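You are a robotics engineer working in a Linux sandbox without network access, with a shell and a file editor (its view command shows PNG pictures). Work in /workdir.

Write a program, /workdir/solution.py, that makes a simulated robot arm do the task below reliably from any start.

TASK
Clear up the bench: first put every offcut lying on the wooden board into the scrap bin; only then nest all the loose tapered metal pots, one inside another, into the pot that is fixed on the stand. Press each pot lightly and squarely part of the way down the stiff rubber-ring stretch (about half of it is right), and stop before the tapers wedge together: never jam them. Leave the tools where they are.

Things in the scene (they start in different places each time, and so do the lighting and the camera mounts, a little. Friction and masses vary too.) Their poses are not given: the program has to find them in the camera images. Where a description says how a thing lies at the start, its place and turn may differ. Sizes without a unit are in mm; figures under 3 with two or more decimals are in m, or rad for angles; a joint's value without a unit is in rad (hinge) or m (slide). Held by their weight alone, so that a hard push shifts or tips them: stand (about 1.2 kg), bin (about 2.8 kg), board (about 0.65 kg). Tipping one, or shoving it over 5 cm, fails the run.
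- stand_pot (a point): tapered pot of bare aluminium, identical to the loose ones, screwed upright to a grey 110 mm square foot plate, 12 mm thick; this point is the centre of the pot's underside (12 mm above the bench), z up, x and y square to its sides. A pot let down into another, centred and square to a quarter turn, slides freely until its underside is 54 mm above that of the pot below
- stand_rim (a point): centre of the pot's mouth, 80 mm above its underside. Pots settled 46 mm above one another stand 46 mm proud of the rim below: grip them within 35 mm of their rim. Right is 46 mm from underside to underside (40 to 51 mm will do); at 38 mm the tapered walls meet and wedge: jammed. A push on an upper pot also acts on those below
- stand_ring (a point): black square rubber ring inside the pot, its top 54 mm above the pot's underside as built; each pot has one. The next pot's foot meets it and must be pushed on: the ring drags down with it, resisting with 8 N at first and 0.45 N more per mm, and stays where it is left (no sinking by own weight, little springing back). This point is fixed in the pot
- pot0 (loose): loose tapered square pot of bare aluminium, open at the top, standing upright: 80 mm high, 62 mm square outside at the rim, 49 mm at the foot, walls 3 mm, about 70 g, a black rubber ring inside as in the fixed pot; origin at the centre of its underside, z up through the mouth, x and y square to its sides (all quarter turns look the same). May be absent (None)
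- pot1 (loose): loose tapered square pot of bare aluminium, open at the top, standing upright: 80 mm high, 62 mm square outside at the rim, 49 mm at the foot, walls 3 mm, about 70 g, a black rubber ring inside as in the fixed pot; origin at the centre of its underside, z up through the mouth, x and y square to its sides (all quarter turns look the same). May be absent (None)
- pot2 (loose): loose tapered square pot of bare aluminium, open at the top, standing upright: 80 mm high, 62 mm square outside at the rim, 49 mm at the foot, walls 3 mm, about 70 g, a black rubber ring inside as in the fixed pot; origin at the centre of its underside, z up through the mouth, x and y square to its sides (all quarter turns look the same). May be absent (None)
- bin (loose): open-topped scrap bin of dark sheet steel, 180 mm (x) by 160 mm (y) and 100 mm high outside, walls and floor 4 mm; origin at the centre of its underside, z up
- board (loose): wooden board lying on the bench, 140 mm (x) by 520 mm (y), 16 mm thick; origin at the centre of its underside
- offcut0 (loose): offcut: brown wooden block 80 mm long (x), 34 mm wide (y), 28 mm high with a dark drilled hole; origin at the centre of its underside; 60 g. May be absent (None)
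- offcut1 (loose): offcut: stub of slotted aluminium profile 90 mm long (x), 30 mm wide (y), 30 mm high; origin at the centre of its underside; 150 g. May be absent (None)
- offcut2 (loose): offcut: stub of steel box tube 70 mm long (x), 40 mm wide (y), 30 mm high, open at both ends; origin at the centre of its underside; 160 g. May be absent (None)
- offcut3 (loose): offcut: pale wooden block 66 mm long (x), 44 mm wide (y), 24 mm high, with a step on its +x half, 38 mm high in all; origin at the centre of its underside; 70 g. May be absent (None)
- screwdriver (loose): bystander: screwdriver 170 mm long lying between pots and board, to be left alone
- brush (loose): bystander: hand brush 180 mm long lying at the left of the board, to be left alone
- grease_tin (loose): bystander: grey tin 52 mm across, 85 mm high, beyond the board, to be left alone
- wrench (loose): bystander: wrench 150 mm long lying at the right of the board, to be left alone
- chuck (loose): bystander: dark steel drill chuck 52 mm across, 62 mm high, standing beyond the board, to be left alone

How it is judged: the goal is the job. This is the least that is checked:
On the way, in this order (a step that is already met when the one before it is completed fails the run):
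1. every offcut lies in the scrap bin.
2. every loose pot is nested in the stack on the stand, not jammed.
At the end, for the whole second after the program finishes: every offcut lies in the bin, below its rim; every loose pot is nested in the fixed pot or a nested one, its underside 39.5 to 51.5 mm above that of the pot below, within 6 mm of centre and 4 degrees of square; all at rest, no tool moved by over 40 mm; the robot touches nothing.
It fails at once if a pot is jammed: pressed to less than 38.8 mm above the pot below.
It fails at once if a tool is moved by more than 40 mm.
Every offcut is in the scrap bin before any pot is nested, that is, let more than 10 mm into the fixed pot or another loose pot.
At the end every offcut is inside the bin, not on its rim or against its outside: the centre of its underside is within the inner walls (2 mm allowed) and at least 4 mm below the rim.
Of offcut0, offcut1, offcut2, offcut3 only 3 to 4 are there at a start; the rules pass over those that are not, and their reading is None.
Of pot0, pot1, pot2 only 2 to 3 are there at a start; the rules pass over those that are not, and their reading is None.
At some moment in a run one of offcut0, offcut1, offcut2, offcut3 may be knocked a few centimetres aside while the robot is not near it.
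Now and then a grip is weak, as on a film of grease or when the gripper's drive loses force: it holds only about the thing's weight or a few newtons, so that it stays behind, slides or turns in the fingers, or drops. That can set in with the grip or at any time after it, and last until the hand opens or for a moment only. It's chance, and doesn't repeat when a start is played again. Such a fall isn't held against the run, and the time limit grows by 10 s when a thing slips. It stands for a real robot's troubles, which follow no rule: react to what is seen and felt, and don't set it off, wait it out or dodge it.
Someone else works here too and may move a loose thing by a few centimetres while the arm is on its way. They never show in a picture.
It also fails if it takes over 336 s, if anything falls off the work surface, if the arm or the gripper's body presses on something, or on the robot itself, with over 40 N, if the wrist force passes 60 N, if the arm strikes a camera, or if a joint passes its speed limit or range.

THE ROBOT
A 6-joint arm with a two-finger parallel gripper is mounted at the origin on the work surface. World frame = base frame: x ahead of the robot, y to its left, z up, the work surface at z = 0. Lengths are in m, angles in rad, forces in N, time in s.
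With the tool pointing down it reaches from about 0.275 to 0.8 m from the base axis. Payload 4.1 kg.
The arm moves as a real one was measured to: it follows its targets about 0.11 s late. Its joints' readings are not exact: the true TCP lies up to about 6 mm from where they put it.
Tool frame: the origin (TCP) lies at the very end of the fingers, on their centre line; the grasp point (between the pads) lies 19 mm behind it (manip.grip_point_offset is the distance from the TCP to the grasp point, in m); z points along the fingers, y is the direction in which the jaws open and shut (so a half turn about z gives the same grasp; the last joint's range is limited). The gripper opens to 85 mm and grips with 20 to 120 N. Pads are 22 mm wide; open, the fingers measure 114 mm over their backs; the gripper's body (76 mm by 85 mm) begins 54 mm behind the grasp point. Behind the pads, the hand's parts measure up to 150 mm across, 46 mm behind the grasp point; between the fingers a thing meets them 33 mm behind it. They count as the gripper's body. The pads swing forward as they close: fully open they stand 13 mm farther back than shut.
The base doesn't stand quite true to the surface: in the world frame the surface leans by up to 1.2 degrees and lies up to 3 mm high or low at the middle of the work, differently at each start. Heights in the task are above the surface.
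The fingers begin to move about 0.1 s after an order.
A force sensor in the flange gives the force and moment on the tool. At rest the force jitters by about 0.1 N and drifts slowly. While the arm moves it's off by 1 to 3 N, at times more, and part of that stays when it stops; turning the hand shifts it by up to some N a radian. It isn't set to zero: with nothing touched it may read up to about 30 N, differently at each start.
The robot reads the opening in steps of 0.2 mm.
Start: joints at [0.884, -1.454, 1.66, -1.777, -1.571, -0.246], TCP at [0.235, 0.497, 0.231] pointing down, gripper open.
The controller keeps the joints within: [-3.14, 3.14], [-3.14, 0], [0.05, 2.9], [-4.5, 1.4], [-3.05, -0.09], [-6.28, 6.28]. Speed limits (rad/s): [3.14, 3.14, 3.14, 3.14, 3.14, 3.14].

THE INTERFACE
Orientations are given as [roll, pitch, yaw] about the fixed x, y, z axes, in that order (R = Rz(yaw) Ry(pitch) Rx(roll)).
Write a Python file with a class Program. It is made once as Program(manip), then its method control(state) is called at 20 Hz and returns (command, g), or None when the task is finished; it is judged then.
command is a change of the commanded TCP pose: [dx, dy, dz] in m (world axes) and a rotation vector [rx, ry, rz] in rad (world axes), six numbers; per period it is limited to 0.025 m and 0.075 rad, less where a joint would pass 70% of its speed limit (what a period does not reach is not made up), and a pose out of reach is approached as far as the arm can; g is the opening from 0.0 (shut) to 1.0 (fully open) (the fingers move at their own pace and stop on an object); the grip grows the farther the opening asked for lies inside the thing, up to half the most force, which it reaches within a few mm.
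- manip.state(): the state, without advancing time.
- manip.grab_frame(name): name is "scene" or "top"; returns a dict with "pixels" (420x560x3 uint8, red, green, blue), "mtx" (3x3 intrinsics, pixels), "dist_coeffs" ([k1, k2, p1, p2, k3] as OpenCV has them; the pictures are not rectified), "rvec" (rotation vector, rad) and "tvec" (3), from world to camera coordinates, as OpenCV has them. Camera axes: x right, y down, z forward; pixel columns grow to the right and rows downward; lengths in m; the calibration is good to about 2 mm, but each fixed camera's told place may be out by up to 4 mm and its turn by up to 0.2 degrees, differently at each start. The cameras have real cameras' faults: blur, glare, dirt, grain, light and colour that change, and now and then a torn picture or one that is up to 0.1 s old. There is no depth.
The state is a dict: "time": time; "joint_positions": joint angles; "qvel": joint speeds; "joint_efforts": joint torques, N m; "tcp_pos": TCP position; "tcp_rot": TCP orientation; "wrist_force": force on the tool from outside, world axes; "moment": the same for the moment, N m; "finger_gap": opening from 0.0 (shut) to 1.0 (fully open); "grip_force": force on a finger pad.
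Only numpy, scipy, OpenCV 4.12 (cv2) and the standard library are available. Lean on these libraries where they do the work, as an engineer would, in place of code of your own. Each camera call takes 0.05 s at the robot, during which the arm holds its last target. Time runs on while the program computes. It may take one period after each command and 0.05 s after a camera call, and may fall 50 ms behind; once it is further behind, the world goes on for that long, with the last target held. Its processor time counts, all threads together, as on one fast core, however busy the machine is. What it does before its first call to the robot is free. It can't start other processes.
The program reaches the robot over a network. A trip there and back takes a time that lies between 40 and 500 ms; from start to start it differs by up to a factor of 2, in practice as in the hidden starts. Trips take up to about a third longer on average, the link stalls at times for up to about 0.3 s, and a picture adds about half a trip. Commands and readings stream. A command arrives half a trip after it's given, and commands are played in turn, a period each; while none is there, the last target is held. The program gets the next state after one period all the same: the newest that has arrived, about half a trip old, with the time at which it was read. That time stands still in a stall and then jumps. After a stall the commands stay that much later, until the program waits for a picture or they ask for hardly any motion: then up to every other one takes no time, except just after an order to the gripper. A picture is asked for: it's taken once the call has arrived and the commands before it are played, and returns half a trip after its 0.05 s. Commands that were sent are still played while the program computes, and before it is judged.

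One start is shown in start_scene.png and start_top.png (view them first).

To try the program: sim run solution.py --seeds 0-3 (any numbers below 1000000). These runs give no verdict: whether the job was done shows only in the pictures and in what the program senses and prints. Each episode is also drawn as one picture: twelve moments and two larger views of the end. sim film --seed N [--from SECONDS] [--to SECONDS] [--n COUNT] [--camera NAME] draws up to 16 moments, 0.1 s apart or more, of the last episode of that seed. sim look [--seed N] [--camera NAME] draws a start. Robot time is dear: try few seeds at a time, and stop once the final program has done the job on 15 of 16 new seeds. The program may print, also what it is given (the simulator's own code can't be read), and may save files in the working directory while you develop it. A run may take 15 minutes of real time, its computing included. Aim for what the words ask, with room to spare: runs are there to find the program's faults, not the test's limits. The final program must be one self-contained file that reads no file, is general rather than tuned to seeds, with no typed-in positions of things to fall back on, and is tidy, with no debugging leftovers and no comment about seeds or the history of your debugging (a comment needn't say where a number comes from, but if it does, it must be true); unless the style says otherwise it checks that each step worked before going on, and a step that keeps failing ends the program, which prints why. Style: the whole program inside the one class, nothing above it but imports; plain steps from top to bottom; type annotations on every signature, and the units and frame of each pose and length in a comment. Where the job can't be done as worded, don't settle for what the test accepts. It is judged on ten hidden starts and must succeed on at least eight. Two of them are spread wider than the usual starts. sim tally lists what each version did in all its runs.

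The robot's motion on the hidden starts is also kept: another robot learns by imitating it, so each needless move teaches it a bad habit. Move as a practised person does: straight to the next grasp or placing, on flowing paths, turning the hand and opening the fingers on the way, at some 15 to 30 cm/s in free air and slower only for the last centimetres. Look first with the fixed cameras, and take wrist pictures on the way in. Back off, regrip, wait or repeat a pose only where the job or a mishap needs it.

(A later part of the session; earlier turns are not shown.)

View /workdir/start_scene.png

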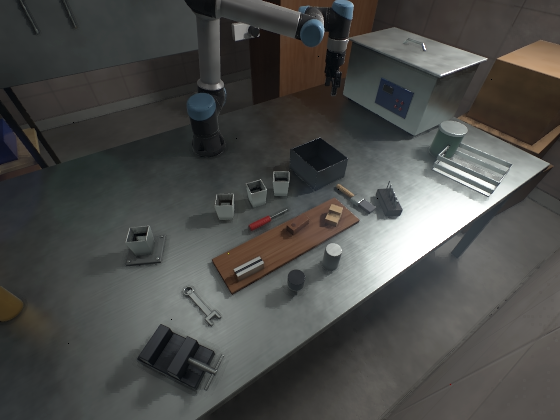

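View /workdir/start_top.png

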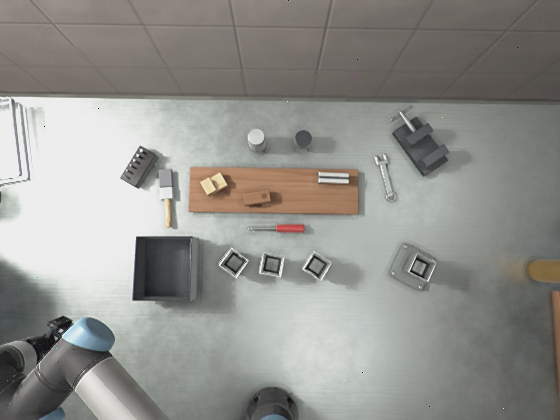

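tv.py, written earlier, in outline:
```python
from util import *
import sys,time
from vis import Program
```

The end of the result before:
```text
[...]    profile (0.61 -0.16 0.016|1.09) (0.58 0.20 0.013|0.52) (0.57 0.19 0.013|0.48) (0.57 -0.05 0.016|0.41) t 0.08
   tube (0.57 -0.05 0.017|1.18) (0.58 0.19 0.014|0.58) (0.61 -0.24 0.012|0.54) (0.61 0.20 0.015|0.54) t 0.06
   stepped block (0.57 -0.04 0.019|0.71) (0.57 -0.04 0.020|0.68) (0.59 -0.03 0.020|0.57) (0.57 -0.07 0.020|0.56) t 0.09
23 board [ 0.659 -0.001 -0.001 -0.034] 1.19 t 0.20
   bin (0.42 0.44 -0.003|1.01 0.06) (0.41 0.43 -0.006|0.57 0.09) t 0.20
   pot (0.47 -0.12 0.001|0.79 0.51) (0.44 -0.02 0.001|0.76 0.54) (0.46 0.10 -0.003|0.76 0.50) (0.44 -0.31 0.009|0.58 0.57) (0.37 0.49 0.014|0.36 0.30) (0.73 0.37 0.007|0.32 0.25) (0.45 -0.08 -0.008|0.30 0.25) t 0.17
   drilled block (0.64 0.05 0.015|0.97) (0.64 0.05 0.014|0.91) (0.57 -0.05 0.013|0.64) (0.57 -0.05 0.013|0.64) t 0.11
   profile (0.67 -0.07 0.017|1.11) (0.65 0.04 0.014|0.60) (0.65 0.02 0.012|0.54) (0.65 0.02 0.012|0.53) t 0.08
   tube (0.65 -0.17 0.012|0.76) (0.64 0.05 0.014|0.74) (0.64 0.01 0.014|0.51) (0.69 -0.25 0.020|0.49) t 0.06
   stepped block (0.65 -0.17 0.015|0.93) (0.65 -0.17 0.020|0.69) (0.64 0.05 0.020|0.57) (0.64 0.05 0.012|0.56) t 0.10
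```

```bash
cd /workdir; cat > t2.py <<'E'
from tv import *
# mean rectified appearance of pots / drilled blocks, per-view agreement after calibration
acc={}
for s in range(24):
    fr,_=load(s); p=Program(None); p.RING=(.035,.049)
    V=[p.make_view(c,fr[c][:1]) for c in ('top','scene')]
    b,sc=p.find_board(V[0])
    p.calibrate(V,[('board',b,[.015,.015,0,.02])])
    b,sc=p.fit(V,'board',b,[.006,.006,.002,.01])
    R=[.008,.008,0,.06]
    th=[('board',b,[.008,.008,0,.02]),('bin',p.find(V,'bin',0,(.45,0),(.3,.6),2,rise=.008)[0][0],[.008,.008,0,.03])]
    r=[q for q,c in p.find(V,'pot',0.003,(.45,0),(.3,.6),14,rise=.008) if c>.52]
    k=np.argmax([p.fit(V,'stand',q,[.002,.002,.002,.03],rounds=1)[1]/p.fit(V,'pot',q,[.002,.002,.002,.03],rounds=1)[1] for q in r])
    th+=[('stand' if i==k else 'pot',q,R) for i,q in enumerate(r)]
    res,x=p.calibrate(V,th)
    print(s,'tilt deg',np.degrees(x[:2]*.012).round(2),'h',x[2].round(1),'cam',np.abs(x[3:]).max().round(1),'res',res.ravel().round(1))
    out=[]
    for kind,q,_ in th[2:]:
        q=q.copy();q[2]=.012*(kind=='stand')
        a=[p.fit([v],kind,q,R,rounds=5)[0] for v in V]
        out.append(np.degrees(a[0][3]-a[1][3]))
        if kind=='pot' and abs(q[1])<.12:
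            g=np.arange(-40,40.1,.25)/1000
            pl=p.place(np.stack([*np.meshgrid(g,g),np.full((len(g),)*2,.054)],-1),a[0])
            acc.setdefault('pot',[]).append(cv2.remap(V[0]['image'],p.project(V[0],pl).astype('f4'),None,1))
    print('      dyaw',np.round(out,1))
    for kind,z in (('drilled block',.028),('profile',.03),('stepped block',.038)):
        q,c=p.find(V,kind,.016,b[:2],(.15,.26),8)[0]
        if c>.8:
            g=np.arange(-50,50.1,.25)/1000;h=np.arange(-40,40.1,.25)/1000
            pl=p.place(np.stack([*np.meshgrid(g,h),np.full((len(h),len(g)),z)],-1),q)
            acc.setdefault(kind,[]).append(cv2.remap(V[0]['image'],p.project(V[0],pl).astype('f4'),None,1))
ims=[np.mean(v,0) for v in acc.values()]
cv2.imwrite('pics/z.png',np.hstack(ims)[...,::-1]*1.3)
m=ims[0].mean(2); pr=(m[140:180].mean(0)+m[:,140:180].mean(1))/2; pr=(pr+pr[::-1])/2
print([(i/4,round(pr[160+i])) for i in range(40,150,4)])
E
export OMP_NUM_THREADS=1 OPENBLAS_NUM_THREADS=1; python3 t2.py
```

View /workdir/pics/z.png

```text
0 tilt deg [0.95 0.73] h 0.5 cam 0.4 res [-1.9  0.2  0.3  0.3  0.2  1.   0.2  0.4  0.4 -2.8  0.5 -0.2]
      dyaw [ 3.1 -2.4  3.9]
1 tilt deg [0.6  0.73] h -0.6 cam 0.7 res [ 0.7 -1.  -1.5  0.6  0.3  0.2 -0.8  0.9  0.3 -0.7  0.8 -0.3 -0.4  0.5]
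      dyaw [ 1.5 -0.3 -0.3 -0.3]
2 tilt deg [ 0.99 -0.07] h 0.4 cam 0.7 res [-0.3 -0.1  1.4  1.3  0.4  0.5  0.3 -0.2  1.4 -0.6 -3.3 -0.6 -0.7 -0.1]
      dyaw [0.4 2.  2.6 1.4]
3 tilt deg [ 0.27 -1.47] h -0.2 cam 0.6 res [-0.6 -0.9 -0.4  0.1 -1.1  1.7  2.4 -1.7  1.7  0.1 -1.3  0.6]
      dyaw [ 1.6 -3.2 -0.3]
4 tilt deg [0.04 0.89] h 0.6 cam 0.9 res [ 0.3 -0.3 -0.9  1.  -0.3  0.6  0.2  0.   1.6 -3.1 -0.4  0.3]
      dyaw [-0.3  0.2 -0.5]
5 tilt deg [1.34 0.59] h -0.1 cam 0.9 res [ 0.4 -0.6 -0.8  3.3  0.3  0.4  1.3 -0.8 -0.4  0.3 -3.  -0.8  1.3 -0.3]
      dyaw [-0.6 -0.2 -3.6  1. ]
6 tilt deg [0.44 1.07] h 0.5 cam 0.7 res [-0.9 -0.2 -0.1  0.6 -0.2 -0.1  1.1 -0.2 -0.4 -0.4  0.2  0.5  0.5 -0.1]
      dyaw [-2.3  1.1 -2.5  2.1]
7 tilt deg [ 0.58 -1.1 ] h 0.4 cam 1.5 res [ 0.9 -0.9 -1.6  3.2 -0.4  0.9  2.1  0.9  0.7 -1.2 -2.2 -2.7]
      dyaw [-2.6 -3.2  2.4]
8 tilt deg [-0.11  0.63] h -0.4 cam 1.1 res [-0.4 -0.1 -2.  -0.8  2.   1.4 -1.8 -0.5 -0.2 -1.2  2.2  0.1  0.   1.3]
      dyaw [-2.6  3.5 -3.6  4.5]
9 tilt deg [-0.24  0.15] h 0.5 cam 0.8 res [-0.2 -0.5 -0.9 -0.7  1.1  0.2  1.4  0.7 -3.  -0.9  0.9  1.2  0.1  0.1]
      dyaw [-3.1  0.7 -3.1 -2.9]
10 tilt deg [0.54 1.29] h -0.0 cam 0.6 res [-0.7 -0.   0.4  0.6 -0.3 -0.8  0.  -0.1  0.1 -0.1  0.3  0.2]
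      dyaw [-0.1 -3.  -0.8]
11 tilt deg [ 0.02 -0.02] h -0.6 cam 0.7 res [-0.9 -0.1 -0.3 -0.4 -1.1  0.6  0.9 -1.3  1.3  0.1 -2.1  0.5  1.9  0.7]
      dyaw [ 4.5 -3.7  1.8  1.9]
12 tilt deg [-0.71 -1.18] h -0.8 cam 0.8 res [ 0.5  0.4  0.1 -1.8 -0.2 -0.1 -1.8  1.  -1.3  0.9  3.5 -0.3]
      dyaw [-2.5  0.8 -2.5]
13 tilt deg [-0.45  0.33] h 0.3 cam 1.8 res [-2.8 -0.2 -0.6 -1.8  1.6 -0.   4.  -1.1 -3.3 -0.1  1.4  2.  -0.1  2.2]
      dyaw [-3.4 -0.8 -3.9  1.5]
14 tilt deg [-0.32 -1.2 ] h 0.1 cam 0.3 res [ 0.6  0.2  0.  -0.5  0.6  0.7 -3.  -0.4 -1.3 -1.6  3.2  1.4]
      dyaw [ 5.5 -0.4  2.5]
15 tilt deg [ 1.04 -0.54] h -0.3 cam 0.7 res [ 2.1 -0.6 -0.8  1.8  0.6 -0.6  0.2 -0.1 -1.9 -0.9 -0.2  0.7]
      dyaw [0.3 1.1 0. ]
16 tilt deg [-0.5  -0.66] h -0.1 cam 1.0 res [-0.2 -0.  -1.7 -1.1  1.   0.2 -3.  -0.7  1.4 -0.5  0.3  0.1  0.5  2.2]
      dyaw [2.  1.1 1.7 1.2]
17 tilt deg [1.1  0.34] h -0.6 cam 1.2 res [-0.1  0.   0.6  1.1 -1.5  0.2 -0.7 -0.4  1.7 -1.1  1.2  0.5 -1.5 -0.2]
      dyaw [ 2.2  1.8  1.1 -0.1]
18 tilt deg [ 0.42 -0.58] h -0.3 cam 0.4 res [ 1.3 -0.8 -0.5  0.5 -1.4  1.3 -0.1 -0.4  0.9 -0.9 -0.3  0.3]
      dyaw [-3.5  1.7  2.9]
19 tilt deg [ 0.48 -0.6 ] h 0.2 cam 0.9 res [ 1.5 -0.6 -0.4  2.4 -0.8  1.3 -0.9  1.5  1.1 -2.6  0.8 -0.3 -0.8 -1.5]
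      dyaw [-1.2 -4.1 -2.7 -2.1]
20 tilt deg [-0.75 -0.08] h -0.1 cam 0.9 res [-0.3  3.1  0.9  0.  -0.8 -1.1  1.3  0.2  0.6 -1.1 -1.9 -0.1]
      dyaw [ 1.5 -0.9  0.1]
21 tilt deg [-0.31  0.73] h 0.5 cam 1.0 res [ 0.7 -0.5 -0.6  0.1  1.2  1.7 -0.2  1.7 -3.2 -3.2 12.4 -7.9 -1.   2.5]
      dyaw [-4.  -2.3 -0.1  1.1]
22 tilt deg [-0.03  0.74] h -0.0 cam 0.7 res [-0.1  1.6  0.7  0.3 -0.5  0.3  1.2  0.4 -0.  -2.5 -0.7 -0.5 -0.3 -0.4]
      dyaw [3.8 5.7 1.9 0.3]
23 tilt deg [-0.36 -0.22] h 0.4 cam 0.6 res [-0.1 -0.6 -0.6 -0.3 -1.1  0.7  0.9 -0.1  1.5 -0.3  2.3 -0.5 -3.2  1.2]
      dyaw [ 2.4 -1.8 -4.1  0.5]
[(10.0, 82), (11.0, 82), (12.0, 82), (13.0, 81), (14.0, 79), (15.0, 75), (16.0, 68), (17.0, 59), (18.0, 51), (19.0, 45), (20.0, 44), (21.0, 47), (22.0, 55), (23.0, 67), (24.0, 81), (25.0, 92), (26.0, 103), (27.0, 114), (28.0, 126), (29.0, 134), (30.0, 137), (31.0, 134), (32.0, 127), (33.0, 119), (34.0, 113), (35.0, 110), (36.0, 109), (37.0, 109)]
[ WARN:0@25.171] global loadsave.cpp:1063 imwrite_ Unsupported depth image for selected encoder is fallbacked to CV_8U.
```

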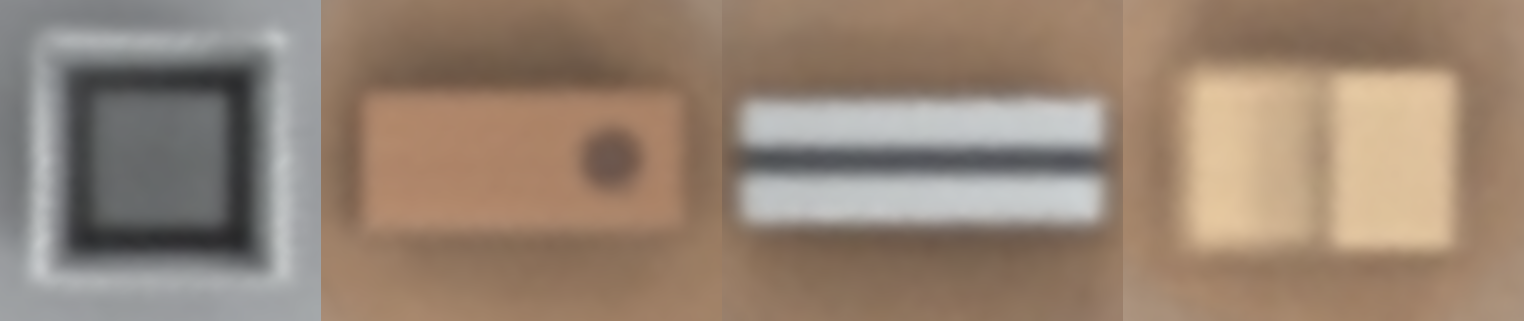

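```bash
cd /workdir; cat > t3.py <<'E'
from tv import *
import os
D=[]
for s in range(24):
    fr,_=load(s); p=Program(None)
    V=[p.make_view(c,fr[c][:1]) for c in ('top','scene')]
    b,sc=p.find_board(V[0])
    p.calibrate(V,[('board',b,[.015,.015,0,.02])])
    b,sc=p.fit(V,'board',b,[.006,.006,.002,.01])
    R=[.008,.008,0,.06]
    th=[('board',b,[.008,.008,0,.02]),('bin',p.find(V,'bin',0,(.45,0),(.3,.6),2,rise=.008)[0][0],[.008,.008,0,.03])]
    r=[]
    for q,c in p.find(V,'pot',0.003,(.45,0),(.3,.6),14,rise=.008):
        if c>.52 and all(np.hypot(*(q-o)[:2])>.04 for o in r): r.append(q)
    k=np.argmax([p.fit(V,'stand',q,[.002,.002,.002,.03],rounds=1)[1]/p.fit(V,'pot',q,[.002,.002,.002,.03],rounds=1)[1] for q in r])
    th+=[('stand' if i==k else 'pot',q,R) for i,q in enumerate(r)]
    p.calibrate(V,th)
    th2=[]
    for kind,q,rr in th:
        q=q.copy();q[2]=.012*(kind=='stand'); th2.append((kind,p.fit(V,kind,q,rr)[0],rr))
    D.append((p.bench,p.camera_fix,th2))
pickle.dump(D,open('init.pkl','wb'))
E
cat > t4.py <<'E'
from tv import *
from multiprocessing import Pool
D=pickle.load(open('init.pkl','rb'))
F=[load(s)[0] for s in range(24)]
base=dict(ro=.064,rosign=1,ri=.054,gi=.034,giz=.052,go=.046,goz=.054,plate=1,ring=1,side=1,foot=1)
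def mk(p,c):
    rect=p.rectangle
    foot,rim=rect(.049,.049,0),rect(.062,.062,.08)
    sol=p.vessel(foot,rim,.003)[1]
    e=[p.outline(rect(c['ri'],c['ri'],.0805),-1)]
    if c['ro']: e+=[p.outline(rect(c['ro'],c['ro'],.0805),c['rosign'])]
    if c['side']: e+=[np.c_[foot,rim,np.zeros(4)]]
    if c['foot']: e+=[p.outline(foot)]
    if c['ring']: e+=[p.outline(rect(c['gi'],c['gi'],c['giz']),1),p.outline(rect(c['go'],c['go'],c['goz']),-1)]
    pot=(np.concatenate(e),sol)
    pl=p.block(rect(.11,.11,-.012),rect(.11,.11,0))
    if c['plate']==2: pl=(p.outline(rect(.11,.11,0),1),pl[1])
    if c['plate']==3: pl=(p.outline(rect(.11,.11,0),0),pl[1])
    p.models['pot']=p.model([pot],[],(.057,.057,.08),np.pi/2)
    p.models['stand']=p.model([pot,pl],[],(.057,.057,.08),np.pi/2)
def ev(ch):
    c={**base,**ch}; out={'pot':[],'stand':[]}
    for s in range(24):
        p=Program(None); mk(p,c); p.bench,p.camera_fix,th=D[s]
        V=[p.make_view(k,F[s][k][:1]) for k in ('top','scene')]
        res,_=p.calibrate(V,th)
        for (kind,q,R),r in zip(th[2:],res[3:]):
            a=[p.fit([v],kind,q,R,rounds=5) for v in V]
            out[kind].append([np.degrees(a[0][0][3]-a[1][0][3]),*r,a[0][1],a[1][1]])
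    return str(ch)+' '+' '.join('%s rms %s sc %s'%(k,np.sqrt(np.mean(np.square(v),0))[:3].round(2),np.mean(v,0)[3:].round(3)) for k,v in out.items())
if __name__=='__main__':
    for l in Pool(4).map(ev,eval(sys.argv[1])): print(l)
E
export OMP_NUM_THREADS=1 OPENBLAS_NUM_THREADS=1; python3 t3.py; python3 t4.py "[{},dict(ro=0),dict(ro=.062,rosign=0),dict(ro=.066),dict(ro=.066,ri=.052),dict(ri=.052),dict(ri=.056),dict(ring=0),dict(side=0),dict(foot=0),dict(giz=.048),dict(giz=.044),dict(go=.048),dict(go=.05),dict(goz=.057),dict(plate=2),dict(plate=3),dict(gi=.036),dict(gi=.032)]"
```

```text
{} pot rms [1.52 0.93 0.83] sc [0.83  0.588] stand rms [1.46 0.64 0.56] sc [0.674 0.639]
{'ro': 0} pot rms [1.84 0.96 0.75] sc [1.024 0.809] stand rms [2.29 0.63 0.58] sc [0.727 0.762]
{'ro': 0.062, 'rosign': 0} pot rms [2.94 1.24 0.79] sc [0.856 0.736] stand rms [2.29 0.73 0.87] sc [0.694 0.716]
{'ro': 0.066} pot rms [1.3  0.84 0.79] sc [0.84  0.643] stand rms [1.41 0.69 0.47] sc [0.686 0.671]
{'ro': 0.066, 'ri': 0.052} pot rms [1.42 0.91 0.86] sc [0.866 0.654] stand rms [1.73 0.63 0.54] sc [0.683 0.675]
{'ri': 0.052} pot rms [1.69 0.96 0.89] sc [0.856 0.599] stand rms [1.64 0.69 0.57] sc [0.67  0.642]
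{'ri': 0.056} pot rms [1.4 0.9 0.8] sc [0.759 0.541] stand rms [1.31 0.64 0.6 ] sc [0.646 0.613]
{'ring': 0} pot rms [1.5  0.95 0.96] sc [0.758 0.632] stand rms [1.57 0.6  0.61] sc [0.697 0.661]
{'side': 0} pot rms [1.41 0.86 0.84] sc [0.833 0.549] stand rms [1.62 0.67 0.69] sc [0.682 0.646]
{'foot': 0} pot rms [1.59 0.97 0.83] sc [0.834 0.576] stand rms [1.4  0.72 0.53] sc [0.677 0.635]
{'giz': 0.048} pot rms [1.54 0.93 0.8 ] sc [0.827 0.615] stand rms [1.37 0.6  0.56] sc [0.666 0.649]
{'giz': 0.044} pot rms [1.53 0.76 0.79] sc [0.823 0.618] stand rms [1.48 0.59 0.55] sc [0.659 0.641]
{'go': 0.048} pot rms [1.73 1.   0.87] sc [0.848 0.593] stand rms [1.46 0.61 0.65] sc [0.676 0.643]
{'go': 0.05} pot rms [1.47 0.91 0.93] sc [0.843 0.598] stand rms [1.34 0.68 0.64] sc [0.676 0.644]
{'goz': 0.057} pot rms [1.57 0.96 0.82] sc [0.831 0.598] stand rms [1.3  0.67 0.66] sc [0.684 0.648]
{'plate': 2} pot rms [1.51 0.87 0.88] sc [0.829 0.586] stand rms [1.98 0.77 0.67] sc [0.475 0.602]
{'plate': 3} pot rms [1.66 0.88 0.82] sc [0.83  0.588] stand rms [1.65 0.6  0.53] sc [0.683 0.643]
{'gi': 0.036} pot rms [1.63 0.94 0.83] sc [0.789 0.579] stand rms [1.38 0.67 0.65] sc [0.651 0.632]
{'gi': 0.032} pot rms [1.53 0.93 0.8 ] sc [0.852 0.597] stand rms [1.56 0.68 0.61] sc [0.694 0.644]
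```

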